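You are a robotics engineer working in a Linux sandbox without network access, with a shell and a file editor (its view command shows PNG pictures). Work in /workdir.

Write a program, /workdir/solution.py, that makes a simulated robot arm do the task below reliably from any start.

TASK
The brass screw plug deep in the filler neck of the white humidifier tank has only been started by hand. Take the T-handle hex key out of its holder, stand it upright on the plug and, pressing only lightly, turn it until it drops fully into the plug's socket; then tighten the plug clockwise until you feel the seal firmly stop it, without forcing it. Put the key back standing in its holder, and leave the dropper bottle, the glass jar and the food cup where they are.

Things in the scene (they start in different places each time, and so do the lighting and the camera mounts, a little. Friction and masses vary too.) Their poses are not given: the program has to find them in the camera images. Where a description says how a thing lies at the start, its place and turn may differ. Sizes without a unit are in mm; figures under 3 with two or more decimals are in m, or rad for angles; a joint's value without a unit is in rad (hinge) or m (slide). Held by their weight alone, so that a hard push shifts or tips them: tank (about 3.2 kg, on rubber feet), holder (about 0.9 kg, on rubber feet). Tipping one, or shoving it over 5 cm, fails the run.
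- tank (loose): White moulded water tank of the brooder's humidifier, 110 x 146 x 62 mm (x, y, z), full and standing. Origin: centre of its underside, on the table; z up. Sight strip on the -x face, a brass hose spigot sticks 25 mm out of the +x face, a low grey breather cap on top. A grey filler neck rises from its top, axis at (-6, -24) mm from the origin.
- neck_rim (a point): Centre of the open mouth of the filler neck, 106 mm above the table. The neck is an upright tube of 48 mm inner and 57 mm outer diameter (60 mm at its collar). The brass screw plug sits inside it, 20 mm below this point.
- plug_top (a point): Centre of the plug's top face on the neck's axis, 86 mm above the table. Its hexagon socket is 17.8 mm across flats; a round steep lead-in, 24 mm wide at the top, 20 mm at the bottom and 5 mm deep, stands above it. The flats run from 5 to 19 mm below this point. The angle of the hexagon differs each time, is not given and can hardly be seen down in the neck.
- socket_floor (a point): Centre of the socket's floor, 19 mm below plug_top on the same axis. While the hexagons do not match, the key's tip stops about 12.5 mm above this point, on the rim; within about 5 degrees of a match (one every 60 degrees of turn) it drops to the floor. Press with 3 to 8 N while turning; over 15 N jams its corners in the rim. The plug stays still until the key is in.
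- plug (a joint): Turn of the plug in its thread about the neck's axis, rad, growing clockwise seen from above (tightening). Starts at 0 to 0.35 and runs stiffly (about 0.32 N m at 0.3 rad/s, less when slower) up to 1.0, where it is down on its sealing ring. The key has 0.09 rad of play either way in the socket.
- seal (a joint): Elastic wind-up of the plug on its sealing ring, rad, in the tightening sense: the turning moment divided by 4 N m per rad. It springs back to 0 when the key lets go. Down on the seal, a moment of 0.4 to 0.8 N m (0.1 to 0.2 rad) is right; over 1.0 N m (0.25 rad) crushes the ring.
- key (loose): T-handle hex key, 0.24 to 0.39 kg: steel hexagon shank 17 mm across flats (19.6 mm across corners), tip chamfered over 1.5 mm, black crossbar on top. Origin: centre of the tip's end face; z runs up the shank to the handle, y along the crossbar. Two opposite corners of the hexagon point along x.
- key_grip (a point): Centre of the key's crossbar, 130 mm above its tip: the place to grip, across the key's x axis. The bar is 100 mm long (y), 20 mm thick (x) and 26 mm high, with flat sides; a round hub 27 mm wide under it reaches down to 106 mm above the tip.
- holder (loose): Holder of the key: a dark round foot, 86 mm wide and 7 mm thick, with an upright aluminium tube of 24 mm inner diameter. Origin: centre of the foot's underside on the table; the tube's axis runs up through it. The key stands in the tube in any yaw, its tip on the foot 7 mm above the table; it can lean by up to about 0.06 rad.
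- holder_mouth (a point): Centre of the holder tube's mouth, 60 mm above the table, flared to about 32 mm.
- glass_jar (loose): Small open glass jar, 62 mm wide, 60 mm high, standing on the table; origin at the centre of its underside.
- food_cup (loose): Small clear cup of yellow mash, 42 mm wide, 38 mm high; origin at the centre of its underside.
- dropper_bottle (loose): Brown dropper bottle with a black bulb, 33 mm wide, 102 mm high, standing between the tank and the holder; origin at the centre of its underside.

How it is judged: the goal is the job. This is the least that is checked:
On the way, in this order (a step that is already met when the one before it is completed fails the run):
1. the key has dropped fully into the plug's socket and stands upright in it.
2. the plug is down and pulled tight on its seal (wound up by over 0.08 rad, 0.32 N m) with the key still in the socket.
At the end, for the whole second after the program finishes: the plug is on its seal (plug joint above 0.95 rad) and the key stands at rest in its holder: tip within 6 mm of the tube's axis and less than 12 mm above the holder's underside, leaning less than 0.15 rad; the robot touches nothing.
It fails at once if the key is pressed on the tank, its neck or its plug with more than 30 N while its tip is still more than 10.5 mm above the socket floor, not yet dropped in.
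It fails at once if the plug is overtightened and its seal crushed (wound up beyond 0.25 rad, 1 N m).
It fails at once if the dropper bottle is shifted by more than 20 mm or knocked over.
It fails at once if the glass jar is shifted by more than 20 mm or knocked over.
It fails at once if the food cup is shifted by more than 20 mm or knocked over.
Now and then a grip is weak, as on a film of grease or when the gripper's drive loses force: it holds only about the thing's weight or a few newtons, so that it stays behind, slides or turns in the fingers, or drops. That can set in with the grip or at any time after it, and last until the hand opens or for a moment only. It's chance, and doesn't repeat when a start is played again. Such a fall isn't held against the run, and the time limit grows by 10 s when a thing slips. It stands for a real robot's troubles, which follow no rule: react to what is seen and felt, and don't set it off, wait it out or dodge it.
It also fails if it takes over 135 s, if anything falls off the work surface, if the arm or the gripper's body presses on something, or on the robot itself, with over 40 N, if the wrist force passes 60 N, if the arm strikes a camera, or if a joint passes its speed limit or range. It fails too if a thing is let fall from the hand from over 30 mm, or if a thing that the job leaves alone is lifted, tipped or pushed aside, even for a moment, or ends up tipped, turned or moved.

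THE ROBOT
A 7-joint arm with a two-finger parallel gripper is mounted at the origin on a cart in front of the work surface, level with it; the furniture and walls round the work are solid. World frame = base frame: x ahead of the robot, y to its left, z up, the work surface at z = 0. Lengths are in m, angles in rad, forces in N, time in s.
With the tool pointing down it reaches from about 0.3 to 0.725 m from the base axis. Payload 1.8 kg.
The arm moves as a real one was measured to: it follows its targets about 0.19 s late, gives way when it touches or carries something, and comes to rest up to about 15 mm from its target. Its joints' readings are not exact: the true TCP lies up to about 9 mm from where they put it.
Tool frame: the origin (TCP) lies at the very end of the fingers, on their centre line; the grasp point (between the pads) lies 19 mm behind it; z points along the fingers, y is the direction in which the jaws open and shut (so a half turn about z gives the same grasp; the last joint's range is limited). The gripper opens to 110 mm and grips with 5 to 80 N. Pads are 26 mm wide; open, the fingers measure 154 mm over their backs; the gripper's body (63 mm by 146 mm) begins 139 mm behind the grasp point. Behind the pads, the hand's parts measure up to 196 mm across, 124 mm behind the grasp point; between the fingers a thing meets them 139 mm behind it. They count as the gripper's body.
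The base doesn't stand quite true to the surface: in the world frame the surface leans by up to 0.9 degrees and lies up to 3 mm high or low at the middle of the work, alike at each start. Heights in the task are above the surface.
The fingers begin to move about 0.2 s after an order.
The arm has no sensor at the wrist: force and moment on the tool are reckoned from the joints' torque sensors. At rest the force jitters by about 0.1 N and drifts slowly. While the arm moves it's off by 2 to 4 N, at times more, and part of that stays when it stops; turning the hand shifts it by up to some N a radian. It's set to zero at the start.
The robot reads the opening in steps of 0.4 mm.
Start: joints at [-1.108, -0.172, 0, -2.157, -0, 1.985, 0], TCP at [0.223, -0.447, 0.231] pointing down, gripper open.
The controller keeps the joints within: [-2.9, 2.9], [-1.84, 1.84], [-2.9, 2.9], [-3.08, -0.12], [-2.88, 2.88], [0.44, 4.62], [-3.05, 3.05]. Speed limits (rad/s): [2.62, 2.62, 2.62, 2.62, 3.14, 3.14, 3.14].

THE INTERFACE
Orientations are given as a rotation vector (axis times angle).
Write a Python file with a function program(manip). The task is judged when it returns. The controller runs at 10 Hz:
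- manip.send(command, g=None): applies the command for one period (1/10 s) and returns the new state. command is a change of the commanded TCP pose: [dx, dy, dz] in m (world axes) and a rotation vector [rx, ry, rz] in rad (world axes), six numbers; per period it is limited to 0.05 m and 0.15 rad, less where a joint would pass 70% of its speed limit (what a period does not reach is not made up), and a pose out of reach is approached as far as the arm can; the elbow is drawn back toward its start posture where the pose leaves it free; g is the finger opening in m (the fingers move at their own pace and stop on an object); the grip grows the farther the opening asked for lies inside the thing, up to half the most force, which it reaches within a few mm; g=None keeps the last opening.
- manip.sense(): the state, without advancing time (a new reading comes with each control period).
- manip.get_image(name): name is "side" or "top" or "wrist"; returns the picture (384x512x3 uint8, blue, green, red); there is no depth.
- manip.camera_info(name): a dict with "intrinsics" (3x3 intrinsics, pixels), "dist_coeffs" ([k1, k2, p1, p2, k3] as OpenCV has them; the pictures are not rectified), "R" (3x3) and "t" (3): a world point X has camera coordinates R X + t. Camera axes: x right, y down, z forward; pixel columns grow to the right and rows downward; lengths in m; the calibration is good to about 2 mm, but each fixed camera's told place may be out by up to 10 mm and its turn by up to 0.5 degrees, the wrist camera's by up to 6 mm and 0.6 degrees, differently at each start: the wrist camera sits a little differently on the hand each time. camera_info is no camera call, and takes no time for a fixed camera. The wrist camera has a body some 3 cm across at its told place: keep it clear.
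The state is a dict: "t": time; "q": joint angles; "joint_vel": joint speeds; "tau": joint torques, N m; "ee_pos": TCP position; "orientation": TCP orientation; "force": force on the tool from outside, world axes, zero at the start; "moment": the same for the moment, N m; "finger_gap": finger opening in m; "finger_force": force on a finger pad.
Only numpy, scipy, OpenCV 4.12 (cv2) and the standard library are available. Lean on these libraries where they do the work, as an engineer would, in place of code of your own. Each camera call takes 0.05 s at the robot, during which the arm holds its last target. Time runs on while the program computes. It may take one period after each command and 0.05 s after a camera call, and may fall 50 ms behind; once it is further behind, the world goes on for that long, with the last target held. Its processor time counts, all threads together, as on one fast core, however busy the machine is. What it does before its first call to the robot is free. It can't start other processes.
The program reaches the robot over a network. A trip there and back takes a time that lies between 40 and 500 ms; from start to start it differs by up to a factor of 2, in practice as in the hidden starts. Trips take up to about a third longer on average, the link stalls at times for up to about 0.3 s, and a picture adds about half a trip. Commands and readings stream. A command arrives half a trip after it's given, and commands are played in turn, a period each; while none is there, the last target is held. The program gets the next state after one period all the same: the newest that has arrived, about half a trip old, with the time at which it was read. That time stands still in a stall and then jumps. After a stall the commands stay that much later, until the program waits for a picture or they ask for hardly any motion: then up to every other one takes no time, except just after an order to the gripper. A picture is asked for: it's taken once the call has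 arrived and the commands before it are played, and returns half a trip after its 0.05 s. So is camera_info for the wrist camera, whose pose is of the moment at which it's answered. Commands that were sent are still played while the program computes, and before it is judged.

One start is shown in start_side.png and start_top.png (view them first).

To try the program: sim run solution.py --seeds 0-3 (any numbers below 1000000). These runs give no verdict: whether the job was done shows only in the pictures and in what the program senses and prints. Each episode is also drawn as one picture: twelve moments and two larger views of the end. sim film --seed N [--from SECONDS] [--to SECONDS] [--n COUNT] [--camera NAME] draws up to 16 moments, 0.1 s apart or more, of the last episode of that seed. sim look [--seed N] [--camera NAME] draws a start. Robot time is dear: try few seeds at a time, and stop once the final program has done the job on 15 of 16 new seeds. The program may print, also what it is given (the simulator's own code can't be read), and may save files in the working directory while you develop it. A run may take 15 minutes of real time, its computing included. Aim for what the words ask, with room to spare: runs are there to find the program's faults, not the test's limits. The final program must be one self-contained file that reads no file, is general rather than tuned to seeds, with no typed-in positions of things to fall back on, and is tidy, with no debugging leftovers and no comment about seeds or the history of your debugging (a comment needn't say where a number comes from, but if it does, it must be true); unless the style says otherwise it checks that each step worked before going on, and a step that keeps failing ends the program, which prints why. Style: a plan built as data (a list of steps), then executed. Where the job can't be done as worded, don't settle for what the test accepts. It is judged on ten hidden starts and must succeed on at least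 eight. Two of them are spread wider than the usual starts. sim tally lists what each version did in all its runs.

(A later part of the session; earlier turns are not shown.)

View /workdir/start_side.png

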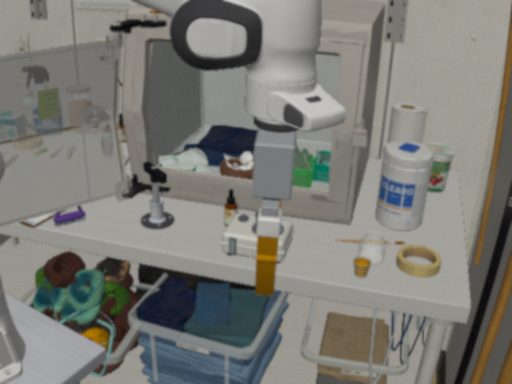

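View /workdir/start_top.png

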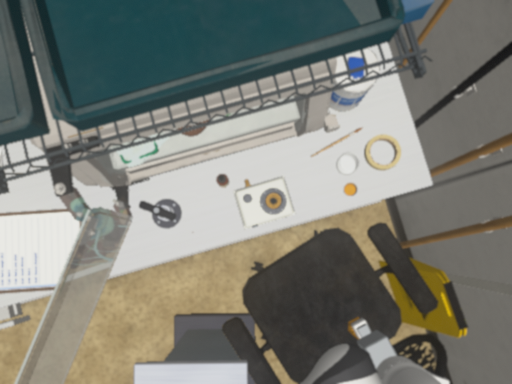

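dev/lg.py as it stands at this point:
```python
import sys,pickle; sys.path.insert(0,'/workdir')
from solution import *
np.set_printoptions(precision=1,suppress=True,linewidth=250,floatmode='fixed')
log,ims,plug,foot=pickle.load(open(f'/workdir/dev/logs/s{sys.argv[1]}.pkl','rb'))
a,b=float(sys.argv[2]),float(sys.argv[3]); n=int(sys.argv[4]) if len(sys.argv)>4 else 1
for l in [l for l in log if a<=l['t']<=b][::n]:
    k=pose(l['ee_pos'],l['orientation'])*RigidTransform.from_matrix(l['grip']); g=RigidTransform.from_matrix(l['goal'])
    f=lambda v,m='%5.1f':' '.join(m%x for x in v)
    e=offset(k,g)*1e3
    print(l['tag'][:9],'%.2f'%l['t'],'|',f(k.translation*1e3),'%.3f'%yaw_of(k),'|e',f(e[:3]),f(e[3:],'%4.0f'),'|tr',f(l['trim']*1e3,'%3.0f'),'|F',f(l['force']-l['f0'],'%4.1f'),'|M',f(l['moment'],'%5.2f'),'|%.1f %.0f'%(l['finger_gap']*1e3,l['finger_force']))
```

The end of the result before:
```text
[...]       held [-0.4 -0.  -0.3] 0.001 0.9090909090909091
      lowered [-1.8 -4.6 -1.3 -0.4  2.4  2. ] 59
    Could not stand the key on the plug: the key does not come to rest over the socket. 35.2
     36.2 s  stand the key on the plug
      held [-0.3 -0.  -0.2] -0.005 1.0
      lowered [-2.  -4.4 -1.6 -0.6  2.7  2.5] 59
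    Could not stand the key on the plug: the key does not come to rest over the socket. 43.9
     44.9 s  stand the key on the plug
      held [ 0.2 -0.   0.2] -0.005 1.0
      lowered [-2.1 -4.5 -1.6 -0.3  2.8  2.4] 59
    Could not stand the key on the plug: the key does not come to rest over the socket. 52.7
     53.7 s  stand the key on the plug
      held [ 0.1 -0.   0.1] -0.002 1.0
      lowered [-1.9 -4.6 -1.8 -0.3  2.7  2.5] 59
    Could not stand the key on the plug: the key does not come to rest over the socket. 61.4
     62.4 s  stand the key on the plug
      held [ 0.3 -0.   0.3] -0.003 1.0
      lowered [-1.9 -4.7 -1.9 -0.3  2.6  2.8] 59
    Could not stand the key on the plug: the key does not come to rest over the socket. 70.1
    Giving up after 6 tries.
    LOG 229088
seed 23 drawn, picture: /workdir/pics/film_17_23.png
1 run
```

```bash
cd /workdir && python3 dev/lg.py 15 22 37 3; echo; python3 dev/lg.py 15 72 87 3
```

```bash
cd /workdir && python3 dev/lg.py 23 17 27 3
```

View /workdir/pics/film_17_23.png

```text
stand the 22.04 | 550.2  66.7  97.2 -1.859 |e  -2.3  -6.2   0.5  -14   14    8 |tr  11   7   6  16 -34  -8 |F -0.3 -0.7  1.3 |M -0.67 -0.07 -0.06 |17.7 40
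stand the 22.31 | 552.5  70.2  94.0 -1.864 |e  -0.0  -2.7  -0.9   -7    8    3 |tr  10   7   6  16 -33  -7 |F -0.1 -1.1  1.0 |M -0.62 -0.01 -0.04 |17.7 40
stand the 22.63 | 552.9  71.8  90.0 -1.867 |e   0.4  -1.0  -4.5   -3    5    0 |tr  10   7   6  17 -36  -8 |F -0.2 -0.5  1.5 |M -0.80 -0.02 -0.02 |17.7 40
stand the 22.92 | 552.4  71.8  88.3 -1.867 |e  -0.1  -1.1  -3.5   -3    5   -0 |tr  10   8   6  19 -38  -8 |F -0.3  0.4  0.4 |M -0.81 -0.07 -0.08 |17.7 40
stand the 23.23 | 553.0  72.2  87.2 -1.869 |e   0.5  -0.7  -2.2   -2    3   -2 |tr  10   8   6  19 -38  -7 |F -0.1  0.5  0.4 |M -0.83 -0.03 -0.03 |17.7 40
stand the 23.53 | 552.9  72.6  84.7 -1.869 |e   0.4  -0.3  -2.1   -1    2   -3 |tr   9   8   6  20 -39  -6 |F -0.6  0.4 -0.3 |M -0.70 -0.03 -0.09 |17.7 40
stand the 23.82 | 552.5  72.6  82.3 -1.870 |e  -0.0  -0.3  -1.5   -1    1   -3 |tr  10   8   6  20 -39  -6 |F  0.2  0.5 -0.9 |M -0.64  0.06  0.02 |17.7 40
stand the 24.14 | 553.0  72.8  81.4 -1.871 |e   0.5  -0.1   0.4   -1   -1   -4 |tr  10   8   6  20 -39  -6 |F -0.4  0.3  1.3 |M -0.57  0.18  0.01 |17.7 40
stand the 24.41 | 553.3  72.9  81.3 -1.872 |e   0.8   0.1   2.2    0   -2   -5 |tr  10   8   6  20 -38  -6 |F -1.1  0.5  2.6 |M -0.58  0.31 -0.01 |17.7 40
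stand the 24.74 | 553.5  73.0  81.1 -1.873 |e   1.0   0.1   3.2    1   -3   -6 |tr  10   8   6  20 -37  -6 |F -1.4  0.4  3.8 |M -0.50  0.44  0.01 |17.7 40
turn the  25.04 | 553.6  73.1  81.0 -1.873 |e   1.1   0.2   3.8    1   -4    8 |tr  10   8   6  19 -36  -6 |F -1.2  0.3  4.3 |M -0.47  0.51  0.04 |17.7 40
turn the  25.34 | 553.6  73.1  81.0 -1.873 |e   1.0   0.2   4.1    1   -4   50 |tr  10   8   6  19 -35  -6 |F -1.0  0.3  4.3 |M -0.48  0.50  0.05 |17.7 40
turn the  25.64 | 553.9  73.2  81.0 -1.883 |e   1.4   0.3   4.4    3   -4   82 |tr  10   8   6  18 -33  -6 |F -1.8  0.1  5.0 |M -0.37  0.60  0.03 |17.7 40
turn the  25.94 | 554.3  73.6  81.0 -1.922 |e   1.8   0.8   4.4    4   -4   85 |tr  10   8   6  17 -32  -6 |F -2.0 -0.0  5.5 |M -0.61  0.55 -0.03 |17.7 40
turn the  26.24 | 554.6  74.2  81.1 -1.965 |e   2.1   1.4   4.3    6   -3   84 |tr  10   8   6  15 -31  -6 |F -1.8  0.4  5.0 |M -0.74  0.56  0.03 |17.7 40
turn the  26.54 | 554.9  75.0  81.1 -2.005 |e   2.4   2.1   4.4    8   -3   86 |tr  10   8   6  12 -30  -6 |F -1.6 -1.1  5.5 |M -0.84  0.54  0.01 |17.7 40
turn the  26.83 | 555.3  76.1  81.2 -2.047 |e   2.8   3.2   4.2   11   -2   86 |tr  10   8   6   8 -30  -6 |F -0.1 -1.0  5.5 |M -1.08  0.62  0.19 |17.7 40
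turn the  27.13 | 555.7  77.1  81.2 -2.091 |e   3.2   4.2   4.0   13   -2   84 |tr  10   8   6   4 -29  -6 |F -0.6 -2.0  5.6 |M -1.12  0.58  0.14 |17.7 40
turn the  27.43 | 555.8  77.0  81.3 -2.132 |e   3.3   4.1   3.7    9   -1   85 |tr  10   8   6   1 -29  -6 |F -0.5 -1.6  5.3 |M -1.18  0.55  0.13 |17.7 40
turn the  27.69 | 554.7  76.3  77.5 -2.169 |e   2.1   3.4   0.1    4    1   90 |tr  10   8   6   0 -29  -6 |F  0.7 -0.4 -0.1 |M -1.43 -0.10 -0.02 |17.7 40
turn the  28.02 | 554.8  76.2  73.5 -2.214 |e   2.3   3.3  -1.1   -0    1   45 |tr  10   8   6   0 -29  -6 |F  1.0 -1.2  0.4 |M -1.40 -0.05  0.03 |17.7 40
turn the  28.34 | 555.1  76.1  72.6 -2.249 |e   2.6   3.2   0.6   -1    3   10 |tr  10   8   6   0 -29  -6 |F  0.6 -1.5  0.5 |M -1.33  0.03  0.03 |17.7 40
turn the  28.64 | 555.1  76.0  70.9 -2.252 |e   2.6   3.1   1.4   -1    2    7 |tr  10   8   6   0 -29  -6 |F  0.2 -1.5  1.0 |M -1.30  0.01  0.00 |17.7 40
turn the  28.93 | 555.3  76.0  69.6 -2.253 |e   2.8   3.1   2.2   -2    0    6 |tr  10   8   6   0 -29  -6 |F  0.2 -1.9  2.2 |M -1.15  0.14  0.04 |17.7 40
turn the  29.23 | 555.4  76.1  69.5 -2.253 |e   2.9   3.2   3.7   -1   -0    6 |tr  10   8   6   0 -29  -6 |F -0.4 -1.9  3.2 |M -1.12  0.26  0.04 |17.7 40
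tighten t 30.08 | 556.0  76.5  68.6 -2.253 |e   3.2   3.3   4.2   -1   -1  -34 |tr  10   8   6   0 -29  -6 |F -1.0 -2.1  5.7 |M -1.08  0.50  0.05 |17.7 40
tighten t 30.39 | 556.0  76.6  68.6 -2.253 |e   3.2   3.3   4.2   -1   -1  -26 |tr  10   8   6   0 -29  -6 |F -1.1 -2.3  5.5 |M -1.10  0.49  0.05 |17.7 40
tighten t 30.69 | 556.2  76.7  68.7 -2.239 |e   3.3   3.4   4.2   -2   -2   30 |tr  10   8   6   0 -29  -6 |F -1.4 -2.2  5.3 |M -1.10  0.62  0.01 |17.7 40
tighten t 30.99 | 556.1  76.6  68.6 -2.245 |e   3.2   3.3   4.2   -2   -2   24 |tr  10   8   6   0 -29  -6 |F -1.2 -2.2  5.4 |M -1.04  0.51  0.05 |17.7 40
tighten t 31.30 | 556.1  76.6  68.6 -2.261 |e   3.3   3.3   4.2   -0   -1    8 |tr  10   8   6   0 -29  -6 |F -1.2 -1.6  5.6 |M -1.21  0.50  0.02 |17.7 40
tighten t 31.59 | 556.1  76.6  68.6 -2.262 |e   3.3   3.4   4.2    0   -1    9 |tr  10   8   6   0 -29  -6 |F -1.4 -1.6  5.7 |M -1.23  0.50  0.03 |17.7 40
tighten t 31.90 | 556.1  76.7  68.6 -2.262 |e   3.3   3.4   4.2    0   -1   44 |tr  10   8   6   0 -29  -6 |F -1.5 -1.7  5.8 |M -1.25  0.50  0.02 |17.7 40
tighten t 32.19 | 556.2  76.6  68.6 -2.273 |e   3.3   3.3   4.2    0   -0  104 |tr  10   8   6   0 -29  -6 |F -1.0 -1.5  5.9 |M -1.25  0.56  0.10 |17.7 40
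tighten t 32.48 | 556.3  76.4  68.7 -2.315 |e   3.5   3.2   4.2    0   -0  153 |tr  10   8   6   0 -29  -6 |F -1.1 -1.4  5.2 |M -1.14  0.57  0.17 |17.7 40
tighten t 32.79 | 556.6  76.1  68.7 -2.390 |e   3.8   2.8   4.3   -0   -1  173 |tr  10   8   6   0 -29  -6 |F -1.0 -1.0  6.0 |M -1.19  0.59  0.29 |17.7 40
tighten t 33.10 | 556.9  75.8  68.8 -2.483 |e   4.1   2.5   4.4   -0   -1  159 |tr  10   8   6   0 -29  -6 |F -0.3 -1.3  5.7 |M -1.04  0.64  0.47 |17.7 40
tighten t 33.38 | 557.2  75.5  68.9 -2.569 |e   4.3   2.2   4.5   -0   -1  122 |tr  10   8   6   0 -29  -6 |F -0.9 -0.9  6.0 |M -1.11  0.57  0.34 |17.7 40
tighten t 33.70 | 557.4  75.2  69.0 -2.644 |e   4.6   2.0   4.6   -0   -2   56 |tr  10   8   6   0 -29  -6 |F -1.3 -2.1  6.6 |M -1.09  0.57  0.34 |17.7 40
tighten t 34.00 | 557.5  75.1  69.0 -2.682 |e   4.6   1.9   4.6   -0   -2   18 |tr  10   8   6   0 -29  -6 |F -1.4 -2.9  5.7 |M -0.88  0.47  0.35 |17.7 40
tighten t 34.30 | 557.5  75.1  69.0 -2.689 |e   4.7   1.8   4.6    0   -2   11 |tr  10   8   6   0 -29  -6 |F -1.3 -3.3  6.1 |M -0.95  0.50  0.31 |17.7 40
tighten t 34.59 | 557.5  75.1  69.0 -2.690 |e   4.7   1.8   4.6   -0   -2   10 |tr  10   8   6   0 -29  -6 |F -1.3 -3.2  6.1 |M -0.97  0.49  0.30 |17.7 40
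tighten t 34.89 | 557.5  75.1  69.0 -2.690 |e   4.7   1.8   4.6   -0   -2  -67 |tr  10   8   6   0 -29  -6 |F -1.2 -3.2  5.9 |M -0.97  0.50  0.33 |17.7 40
tighten t 35.17 | 557.5  75.1  69.0 -2.689 |e   4.7   1.8   4.6   -1   -2 -201 |tr  10   8   6   0 -29  -6 |F -1.4 -3.2  5.8 |M -1.02  0.45  0.28 |17.7 40
tighten t 35.49 | 558.2  74.8  69.0 -2.595 |e   5.4   1.5   4.6  -12  -10 -144 |tr  10   8   6   0 -29  -6 |F -2.1 -0.7  7.1 |M -0.31  1.19  0.23 |17.7 40
tighten t 35.79 | 559.1  75.2  69.0 -2.490 |e   6.3   1.9   4.6  -15  -17  -39 |tr  10   8   6   0 -29  -6 |F -2.2  0.1  6.4 |M -0.22  1.39  0.24 |17.7 40
tighten t 36.10 | 559.3  75.4  69.0 -2.469 |e   6.5   2.2   4.6  -15  -18  -18 |tr  10   8   6   0 -29  -6 |F -2.0  0.0  6.2 |M -0.28  1.35  0.19 |17.7 40
recover 36.38 | 559.3  75.4  69.0 -2.467 |e   6.5   2.1  -1.0  -15  -18  -16 |tr  -2  -0   6  -1   4   0 |F -0.1  0.1  1.8 |M -0.32  1.37  0.17 |17.7 40
recover 36.69 | 559.3  75.4  69.0 -2.467 |e   6.5   2.1  -4.0  -15  -19  -16 |tr  -2  -0   6  -1   4   0 |F -0.1 -0.1  1.9 |M -0.31  1.36  0.17 |17.7 40
recover 37.00 | 552.6  70.6  69.0 -2.462 |e  -0.3  -2.7  -7.0  -13   -1  -11 |tr  -2  -0   6  -1   4   0 |F  3.1  1.8 -3.6 |M  0.10 -0.02  0.07 |17.7 40

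tighten t 72.34 | 552.5  73.1  68.3 -1.466 |e  -0.0   0.6   4.8   -0   -0  -18 |tr  11   9   6  18 -34   4 |F -2.7 -2.0  5.2 |M -0.51  0.77  0.04 |17.7 40
tighten t 72.64 | 552.6  73.1  68.3 -1.466 |e   0.0   0.6   4.8   -0   -0  -11 |tr  11   9   6  18 -34   4 |F -2.6 -2.0  5.2 |M -0.52  0.76  0.04 |17.7 40
tighten t 72.95 | 552.8  73.3  68.3 -1.453 |e   0.2   0.9   4.8    0   -2   45 |tr  11   9   6  18 -34   4 |F -3.2 -1.7  5.3 |M -0.69  0.77  0.05 |17.7 40
tighten t 73.23 | 552.8  73.3  68.3 -1.457 |e   0.2   0.8   4.8   -0   -2   41 |tr  11   9   6  18 -34   4 |F -2.9 -1.9  5.6 |M -0.64  0.71  0.02 |17.7 40
tighten t 73.55 | 552.7  73.3  68.3 -1.472 |e   0.2   0.8   4.8   -0   -1   25 |tr  11   9   6  18 -34   4 |F -2.5 -1.8  5.9 |M -0.64  0.67  0.06 |17.7 40
tighten t 73.84 | 552.7  73.3  68.4 -1.474 |e   0.2   0.8   4.8   -0   -1   26 |tr  11   9   6  18 -34   4 |F -2.8 -1.8  6.0 |M -0.66  0.65  0.05 |17.7 40
tighten t 74.15 | 552.7  73.3  68.3 -1.474 |e   0.2   0.8   4.8   -0   -1   54 |tr  11   9   6  18 -34   4 |F -2.9 -1.8  6.2 |M -0.67  0.65  0.05 |17.7 40
tighten t 74.33 | 552.7  73.3  68.3 -1.476 |e   0.2   0.8   4.8   -0   -1  109 |tr  11   9   6  18 -34   4 |F -2.6 -1.7  6.1 |M -0.68  0.68  0.08 |17.7 40
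tighten t 74.73 | 552.7  73.2  68.3 -1.512 |e   0.2   0.8   4.8   -0   -0  156 |tr  11   9   6  18 -34   4 |F -1.9 -1.6  6.0 |M -0.68  0.72  0.16 |17.7 40
tighten t 75.05 | 552.8  73.3  68.4 -1.546 |e   0.3   0.8   4.8    0   -0  218 |tr  11   9   6  18 -34   4 |F -2.4 -2.2  6.3 |M -0.58  0.81  0.19 |17.7 40
tighten t 75.34 | 553.0  73.3  68.4 -1.614 |e   0.5   0.8   4.9    1   -0  249 |tr  11   9   6  18 -34   4 |F -2.5 -1.6  6.5 |M -0.61  0.79  0.33 |17.7 40
tighten t 75.65 | 553.3  73.5  68.4 -1.706 |e   0.8   1.0   4.9    2   -1  250 |tr  11   9   6  18 -34   4 |F -2.5 -2.0  6.2 |M -0.60  0.81  0.37 |17.7 40
tighten t 75.95 | 553.7  73.8  68.5 -1.804 |e   1.2   1.3   5.0    3   -2  227 |tr  11   9   6  18 -34   4 |F -3.1 -2.1  6.7 |M -0.83  0.70  0.28 |17.7 40
tighten t 76.25 | 554.2  74.2  68.6 -1.899 |e   1.6   1.7   5.0    6   -3  180 |tr  11   9   6  18 -34   4 |F -2.3 -3.0  6.6 |M -0.92  0.79  0.40 |17.7 40
tighten t 76.55 | 554.6  74.7  68.6 -1.981 |e   2.0   2.2   5.1   10   -4  115 |tr  11   9   6  18 -34   4 |F -1.3 -4.0  5.9 |M -0.96  0.87  0.52 |17.7 40
tighten t 76.85 | 554.8  75.0  68.7 -2.039 |e   2.3   2.5   5.2   13   -4   57 |tr  11   9   6  18 -34   4 |F -2.5 -4.9  5.8 |M -0.93  0.73  0.27 |17.7 40
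tighten t 77.15 | 554.9  75.0  68.7 -2.065 |e   2.3   2.6   5.2   15   -4   31 |tr  11   9   6  18 -34   4 |F -2.0 -5.3  5.9 |M -0.97  0.76  0.37 |17.7 40
tighten t 77.45 | 554.9  75.0  68.7 -2.068 |e   2.4   2.5   5.2   15   -4   28 |tr  11   9   6  18 -34   4 |F -1.7 -5.4  6.2 |M -1.01  0.78  0.41 |17.7 40
tighten t 77.75 | 554.9  75.1  68.7 -2.068 |e   2.3   2.6   5.2   15   -5   67 |tr  11   9   6  18 -34   4 |F -1.7 -5.5  6.2 |M -1.00  0.77  0.42 |17.7 40
tighten t 78.05 | 554.9  75.1  68.7 -2.071 |e   2.4   2.6   5.2   15   -5  142 |tr  11   9   6  18 -34   4 |F -1.6 -5.8  6.1 |M -0.94  0.81  0.46 |17.7 40
tighten t 78.34 | 555.4  75.5  68.8 -2.114 |e   2.9   3.0   5.2   18   -5  138 |tr  11   9   6  18 -34   4 |F -1.0 -5.7  6.7 |M -1.10  0.84  0.63 |17.7 40
tighten t 78.65 | 555.9  75.7  68.8 -2.185 |e   3.3   3.2   5.3   18   -5   68 |tr  11   9   6  18 -34   4 |F  0.2 -5.0  6.8 |M -1.18  0.90  0.85 |17.7 40
tighten t 78.95 | 556.0  75.6  68.9 -2.216 |e   3.4   3.1   5.3   18   -6   36 |tr  11   9   6  18 -34   4 |F -0.2 -5.1  6.6 |M -1.18  0.85  0.83 |17.7 40
tighten t 79.25 | 556.0  75.7  68.9 -2.219 |e   3.5   3.2   5.3   18   -6   33 |tr  11   9   6  18 -34   4 |F  0.0 -5.0  6.7 |M -1.18  0.88  0.85 |17.7 40
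tighten t 79.52 | 556.0  75.7  68.9 -2.219 |e   3.5   3.2   5.3   18   -7   82 |tr  11   9   6  18 -34   4 |F -0.3 -5.1  6.5 |M -1.20  0.86  0.83 |17.7 40
tighten t 79.84 | 556.0  75.7  68.9 -2.223 |e   3.5   3.2   5.3   17   -7  128 |tr  11   9   6  18 -34   4 |F -0.1 -4.9  6.8 |M -1.22  0.90  0.86 |17.7 40
tighten t 80.15 | 556.3  75.7  68.9 -2.274 |e   3.7   3.2   5.4   17   -6   76 |tr  11   9   6  18 -34   4 |F -0.7 -4.7  7.3 |M -1.29  0.87  0.79 |17.7 40
tighten t 80.44 | 556.3  75.6  69.0 -2.312 |e   3.8   3.1   5.4   17   -6   38 |tr  11   9   6  18 -34   4 |F -0.4 -4.2  7.2 |M -1.35  0.87  0.81 |17.7 40
tighten t 80.73 | 556.3  75.6  69.0 -2.317 |e   3.8   3.2   5.4   17   -6   34 |tr  11   9   6  18 -34   4 |F -0.3 -4.2  7.4 |M -1.37  0.88  0.81 |17.7 40
tighten t 81.04 | 556.3  75.6  69.0 -2.317 |e   3.8   3.2   5.4   17   -7   90 |tr  11   9   6  18 -34   4 |F -0.3 -4.4  7.2 |M -1.37  0.89  0.83 |17.7 40
tighten t 81.35 | 556.4  75.6  69.0 -2.335 |e   3.9   3.1   5.4   17   -7  101 |tr  11   9   6  18 -34   4 |F -0.5 -4.4  7.0 |M -1.26  0.91  0.81 |17.7 40
tighten t 81.64 | 556.5  75.4  69.1 -2.393 |e   3.9   3.0   5.5   17   -6   43 |tr  11   9   6  18 -34   4 |F -2.0 -4.2  7.0 |M -1.34  0.75  0.39 |17.7 40
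tighten t 81.94 | 556.5  75.4  69.1 -2.411 |e   4.0   2.9   5.5   18   -6   26 |tr  11   9   6  18 -34   4 |F -1.9 -4.6  7.0 |M -1.27  0.73  0.27 |17.7 40
tighten t 82.23 | 556.5  75.4  69.1 -2.413 |e   4.0   2.9   5.5   18   -6   28 |tr  11   9   6  18 -34   4 |F -1.9 -4.4  6.7 |M -1.29  0.75  0.31 |17.7 40
tighten t 82.55 | 556.5  75.4  69.1 -2.414 |e   4.0   2.9   5.5   18   -6   91 |tr  11   9   6  18 -34   4 |F -1.6 -4.5  6.6 |M -1.29  0.74  0.32 |17.7 40
tighten t 82.84 | 556.6  75.3  69.1 -2.433 |e   4.1   2.8   5.5   18   -7  161 |tr  11   9   6  18 -34   4 |F -2.0 -4.5  7.1 |M -1.30  0.79  0.25 |17.7 40
tighten t 83.14 | 556.9  75.4  69.2 -2.513 |e   4.4   2.9   5.6   20   -6  121 |tr  11   9   6  18 -34   4 |F -1.6 -4.5  6.8 |M -1.03  0.81  0.17 |17.7 40
tighten t 83.45 | 557.3  75.4  69.2 -2.597 |e   4.7   2.9   5.6   20   -5   37 |tr  11   9   6  18 -34   4 |F -2.1 -4.3  6.9 |M -1.20  0.74 -0.01 |17.7 40
tighten t 83.74 | 557.3  75.3  69.2 -2.623 |e   4.8   2.8   5.7   21   -6   12 |tr  11   9   6  18 -34   4 |F -2.1 -4.1  6.9 |M -1.19  0.71 -0.04 |17.7 40
tighten t 84.03 | 557.4  75.4  69.2 -2.625 |e   4.8   2.9   5.7   21   -6   10 |tr  11   9   6  18 -34   4 |F -2.1 -4.3  6.6 |M -1.19  0.70 -0.05 |17.7 40
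tighten t 84.34 | 557.4  75.4  69.2 -2.625 |e   4.8   2.9   5.7   20   -6   66 |tr  11   9   6  18 -34   4 |F -2.2 -4.1  6.7 |M -1.21  0.69 -0.06 |17.7 40
tighten t 84.63 | 557.4  75.3  69.3 -2.636 |e   4.9   2.8   5.7   20   -6   64 |tr  11   9   6  18 -34   4 |F -1.7 -3.9  6.2 |M -1.13  0.70 -0.01 |17.7 40
tighten t 84.95 | 557.6  75.2  69.3 -2.683 |e   5.1   2.7   5.8   19   -6   17 |tr  11   9   6  18 -34   4 |F -2.0 -4.3  5.8 |M -1.08  0.62 -0.01 |17.7 40
tighten t 85.24 | 557.7  75.2  69.3 -2.689 |e   5.1   2.7   5.8   20   -6   11 |tr  11   9   6  18 -34   4 |F -1.6 -4.5  5.8 |M -1.05  0.64  0.05 |17.7 40
tighten t 85.54 | 557.6  75.2  69.3 -2.689 |e   5.1   2.7   5.7   20   -5  -34 |tr  11   9   6  18 -34   4 |F -1.8 -4.6  5.7 |M -1.07  0.65  0.06 |17.7 40
tighten t 85.85 | 557.6  75.2  69.3 -2.689 |e   5.1   2.7   5.7   19   -5  -78 |tr  11   9   6  18 -34   4 |F -1.5 -4.6  5.8 |M -1.12  0.63  0.04 |17.7 40
tighten t 86.12 | 557.9  75.1  69.3 -2.650 |e   5.3   2.6   5.7   14   -8  -38 |tr  11   9   6  18 -34   4 |F -2.1 -4.7  6.6 |M -0.67  0.90  0.03 |17.7 40
tighten t 86.42 | 558.0  75.2  69.3 -2.627 |e   5.5   2.7   5.7   11  -10  -16 |tr  11   9   6  18 -34   4 |F -2.6 -4.5  6.9 |M -0.70  0.97 -0.00 |17.7 40
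recover 86.73 | 558.0  75.3  69.3 -2.626 |e   5.5   2.8  -1.0   11  -10  -15 |tr  -2  -0   6  -1   4   0 |F  0.1 -0.0  2.4 |M -0.74  1.00  0.00 |17.7 40
```

```text
stand the 17.06 | 591.1 -200.7 119.5 -2.263 |e   4.4 -13.1  -6.4   -1    0  -36 |tr   2  -1   6  -2  -6   0 |F -0.0 -0.5 -3.6 |M -1.04  0.99 -0.47 |17.7 40
stand the 17.36 | 590.6 -199.2 119.3 -2.259 |e  10.4 -52.4  -6.5   -0    1 -150 |tr   2  -1   6  -2  -6   0 |F  0.1 -1.4 -2.7 |M -1.18  0.95 -0.50 |17.7 40
stand the 17.66 | 590.2 -171.0 119.5 -2.180 |e  19.3 -84.0  -6.4    6    4 -244 |tr   2  -1   6  -2  -6   0 |F -0.0 -1.5 -2.4 |M -1.29  0.79 -0.60 |17.7 40
stand the 17.98 | 583.8 -111.6 121.0 -2.018 |e  23.7 -92.6  -4.9    7    6 -278 |tr   2  -1   6  -2  -6   0 |F -0.5 -0.1 -2.6 |M -1.36  0.61 -0.51 |17.7 40
stand the 18.25 | 574.0 -49.1 122.0 -1.845 |e  23.9 -94.0  -3.9    6    6 -290 |tr   2  -1   6  -2  -6   0 |F  0.0  0.4 -3.3 |M -1.38  0.48 -0.37 |17.7 40
stand the 18.57 | 561.6  24.8 121.9 -1.638 |e  19.0 -68.3  -3.9    4    5 -222 |tr   2  -1   6  -2  -6   0 |F  1.2  1.8 -2.6 |M -1.42  0.11 -0.16 |17.7 40
stand the 18.88 | 548.9  79.8 120.1 -1.482 |e  10.1 -37.1  -5.8    0    3 -135 |tr   2  -1   6  -2  -6   0 |F  1.0  2.4 -2.5 |M -1.39 -0.15 -0.09 |17.7 40
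stand the 19.17 | 540.7 109.4 121.0 -1.388 |e   2.1  -9.1  -4.9   -7   -1  -46 |tr   2  -1   6  -2  -6   0 |F  0.4 -1.2 -1.5 |M -2.17  0.03  0.06 |17.7 40
stand the 19.86 | 539.2 110.0 120.6 -1.361 |e   0.6  -8.8   7.4  -15   -6  -19 |tr   8   2   6   4 -20   0 |F  0.7 -2.3  0.1 |M -1.99 -0.25 -0.04 |17.7 40
stand the 20.16 | 538.8 110.6 118.5 -1.352 |e   0.2  -8.0  17.7  -13   -6   -9 |tr   8   2   6   4 -20   0 |F -0.4 -1.4  0.6 |M -1.81 -0.11  0.11 |17.7 40
stand the 20.46 | 535.1 111.9 104.3 -1.343 |e  -3.5  -6.7   3.5  -11    8   -1 |tr   8   2   6   4 -20   0 |F -0.7 -0.8  0.8 |M -1.70 -0.40  0.08 |17.7 40
stand the 20.76 | 534.5 111.9  99.5 -1.341 |e  -4.1  -6.6   2.3  -11   11    1 |tr  10   6   6  12 -26  -0 |F -1.8 -0.4  1.6 |M -1.69 -0.49  0.19 |17.7 40
stand the 21.06 | 535.8 111.6  98.1 -1.338 |e  -2.8  -6.9   4.6  -13    7    4 |tr  11   8   6  14 -28  -1 |F -1.5 -1.1  2.2 |M -1.83 -0.38  0.28 |17.7 40
stand the 21.35 | 536.8 111.2  94.2 -1.338 |e  -1.8  -7.4   3.9  -15    2    5 |tr  11  10   6  19 -27  -3 |F -1.1 -1.0  2.5 |M -1.83 -0.51  0.29 |17.7 40
stand the 21.66 | 536.5 111.5  90.8 -1.339 |e  -2.1  -7.0   1.6  -14    2    3 |tr  12  13   6  25 -29  -4 |F -0.5 -1.4  2.3 |M -1.98 -0.35  0.32 |17.7 40
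stand the 21.96 | 536.4 112.2  88.5 -1.339 |e  -2.2  -6.4   0.0  -10    2    3 |tr  13  14   6  27 -29  -5 |F -0.7 -2.0  1.9 |M -2.17 -0.15  0.43 |17.7 40
stand the 22.26 | 536.4 112.4  87.8 -1.339 |e  -2.2  -6.1  -0.4   -9    2    3 |tr  13  16   6  30 -30  -6 |F -1.0 -2.6  2.1 |M -2.29 -0.10  0.46 |17.7 40
stand the 22.56 | 536.5 112.5  87.4 -1.339 |e  -2.1  -6.1  -0.6   -9    2    3 |tr  14  18   6  33 -31  -7 |F -1.5 -2.8  2.2 |M -2.43  0.01  0.59 |17.7 40
stand the 22.87 | 536.5 112.7  87.2 -1.340 |e  -2.1  -5.8  -0.5   -7    2    3 |tr  15  20   6  35 -31  -8 |F -1.7 -3.3  2.3 |M -2.60  0.10  0.66 |17.7 40
stand the 23.15 | 536.5 112.8  86.7 -1.339 |e  -2.1  -5.7  -1.0   -7    2    3 |tr  16  22   6  37 -32  -9 |F -1.9 -3.7  2.3 |M -2.74  0.22  0.77 |17.7 40
stand the 23.45 | 536.6 112.9  86.5 -1.339 |e  -2.0  -5.6  -1.2   -7    2    3 |tr  16  24   6  40 -32 -10 |F -2.2 -4.3  2.3 |M -2.88  0.33  0.87 |17.7 40
stand the 23.76 | 536.6 113.0  86.5 -1.339 |e  -2.0  -5.5  -1.2   -6    2    3 |tr  17  25   6  42 -33 -11 |F -2.4 -5.1  2.6 |M -3.03  0.42  0.94 |17.7 40
stand the 24.05 | 536.6 113.1  86.4 -1.340 |e  -2.0  -5.5  -1.3   -6    2    3 |tr  17  25   6  44 -33 -11 |F -2.6 -5.3  2.7 |M -3.10  0.47  0.95 |17.7 40
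stand the 24.35 | 536.6 113.3  86.1 -1.340 |e  -2.0  -5.3  -1.6   -4    2    3 |tr  18  25   6  45 -34 -12 |F -2.7 -5.1  2.5 |M -3.12  0.56  1.02 |17.7 40
stand the 24.65 | 536.7 113.5  85.8 -1.340 |e  -1.9  -5.1  -1.9   -3    2    2 |tr  19  25   6  46 -35 -13 |F -2.8 -5.5  2.2 |M -3.15  0.59  1.01 |17.7 40
stand the 24.93 | 536.8 113.6  85.7 -1.340 |e  -1.8  -5.0  -2.0   -2    2    3 |tr  19  25   6  46 -35 -14 |F -3.2 -5.3  2.6 |M -3.13  0.68  1.10 |17.7 40
stand the 25.26 | 536.8 113.6  85.5 -1.340 |e  -1.8  -4.9  -2.2   -1    2    2 |tr  20  25   6  47 -36 -15 |F -2.9 -5.3  2.4 |M -3.15  0.64  1.03 |17.7 40
stand the 25.55 | 536.8 113.7  85.5 -1.340 |e  -1.8  -4.9  -2.3   -1    2    2 |tr  20  25   6  47 -37 -15 |F -3.3 -5.5  2.7 |M -3.14  0.74  1.13 |17.7 40
stand the 25.87 | 536.8 113.7  85.3 -1.340 |e  -1.8  -4.8  -2.4   -0    2    2 |tr  21  25   6  47 -37 -16 |F -3.4 -5.5  2.8 |M -3.14  0.75  1.14 |17.7 40
stand the 26.16 | 536.9 113.7  85.3 -1.340 |e  -1.7  -4.8  -2.4   -0    2    2 |tr  22  25   6  47 -38 -16 |F -3.6 -5.5  2.5 |M -3.16  0.69  1.10 |17.7 40
stand the 26.45 | 537.0 113.7  85.2 -1.341 |e  -1.6  -4.8  -2.5    0    2    2 |tr  22  25   6  47 -39 -17 |F -3.8 -5.6  2.7 |M -3.14  0.76  1.14 |17.7 40
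recover 26.77 | 537.0 113.7  85.2 -1.341 |e  -1.6  -4.8 -17.3    0    2    2 |tr  -2  -0   6  -1   4  -0 |F -3.8 -5.7  2.7 |M -3.19  0.74  1.13 |17.7 40
```

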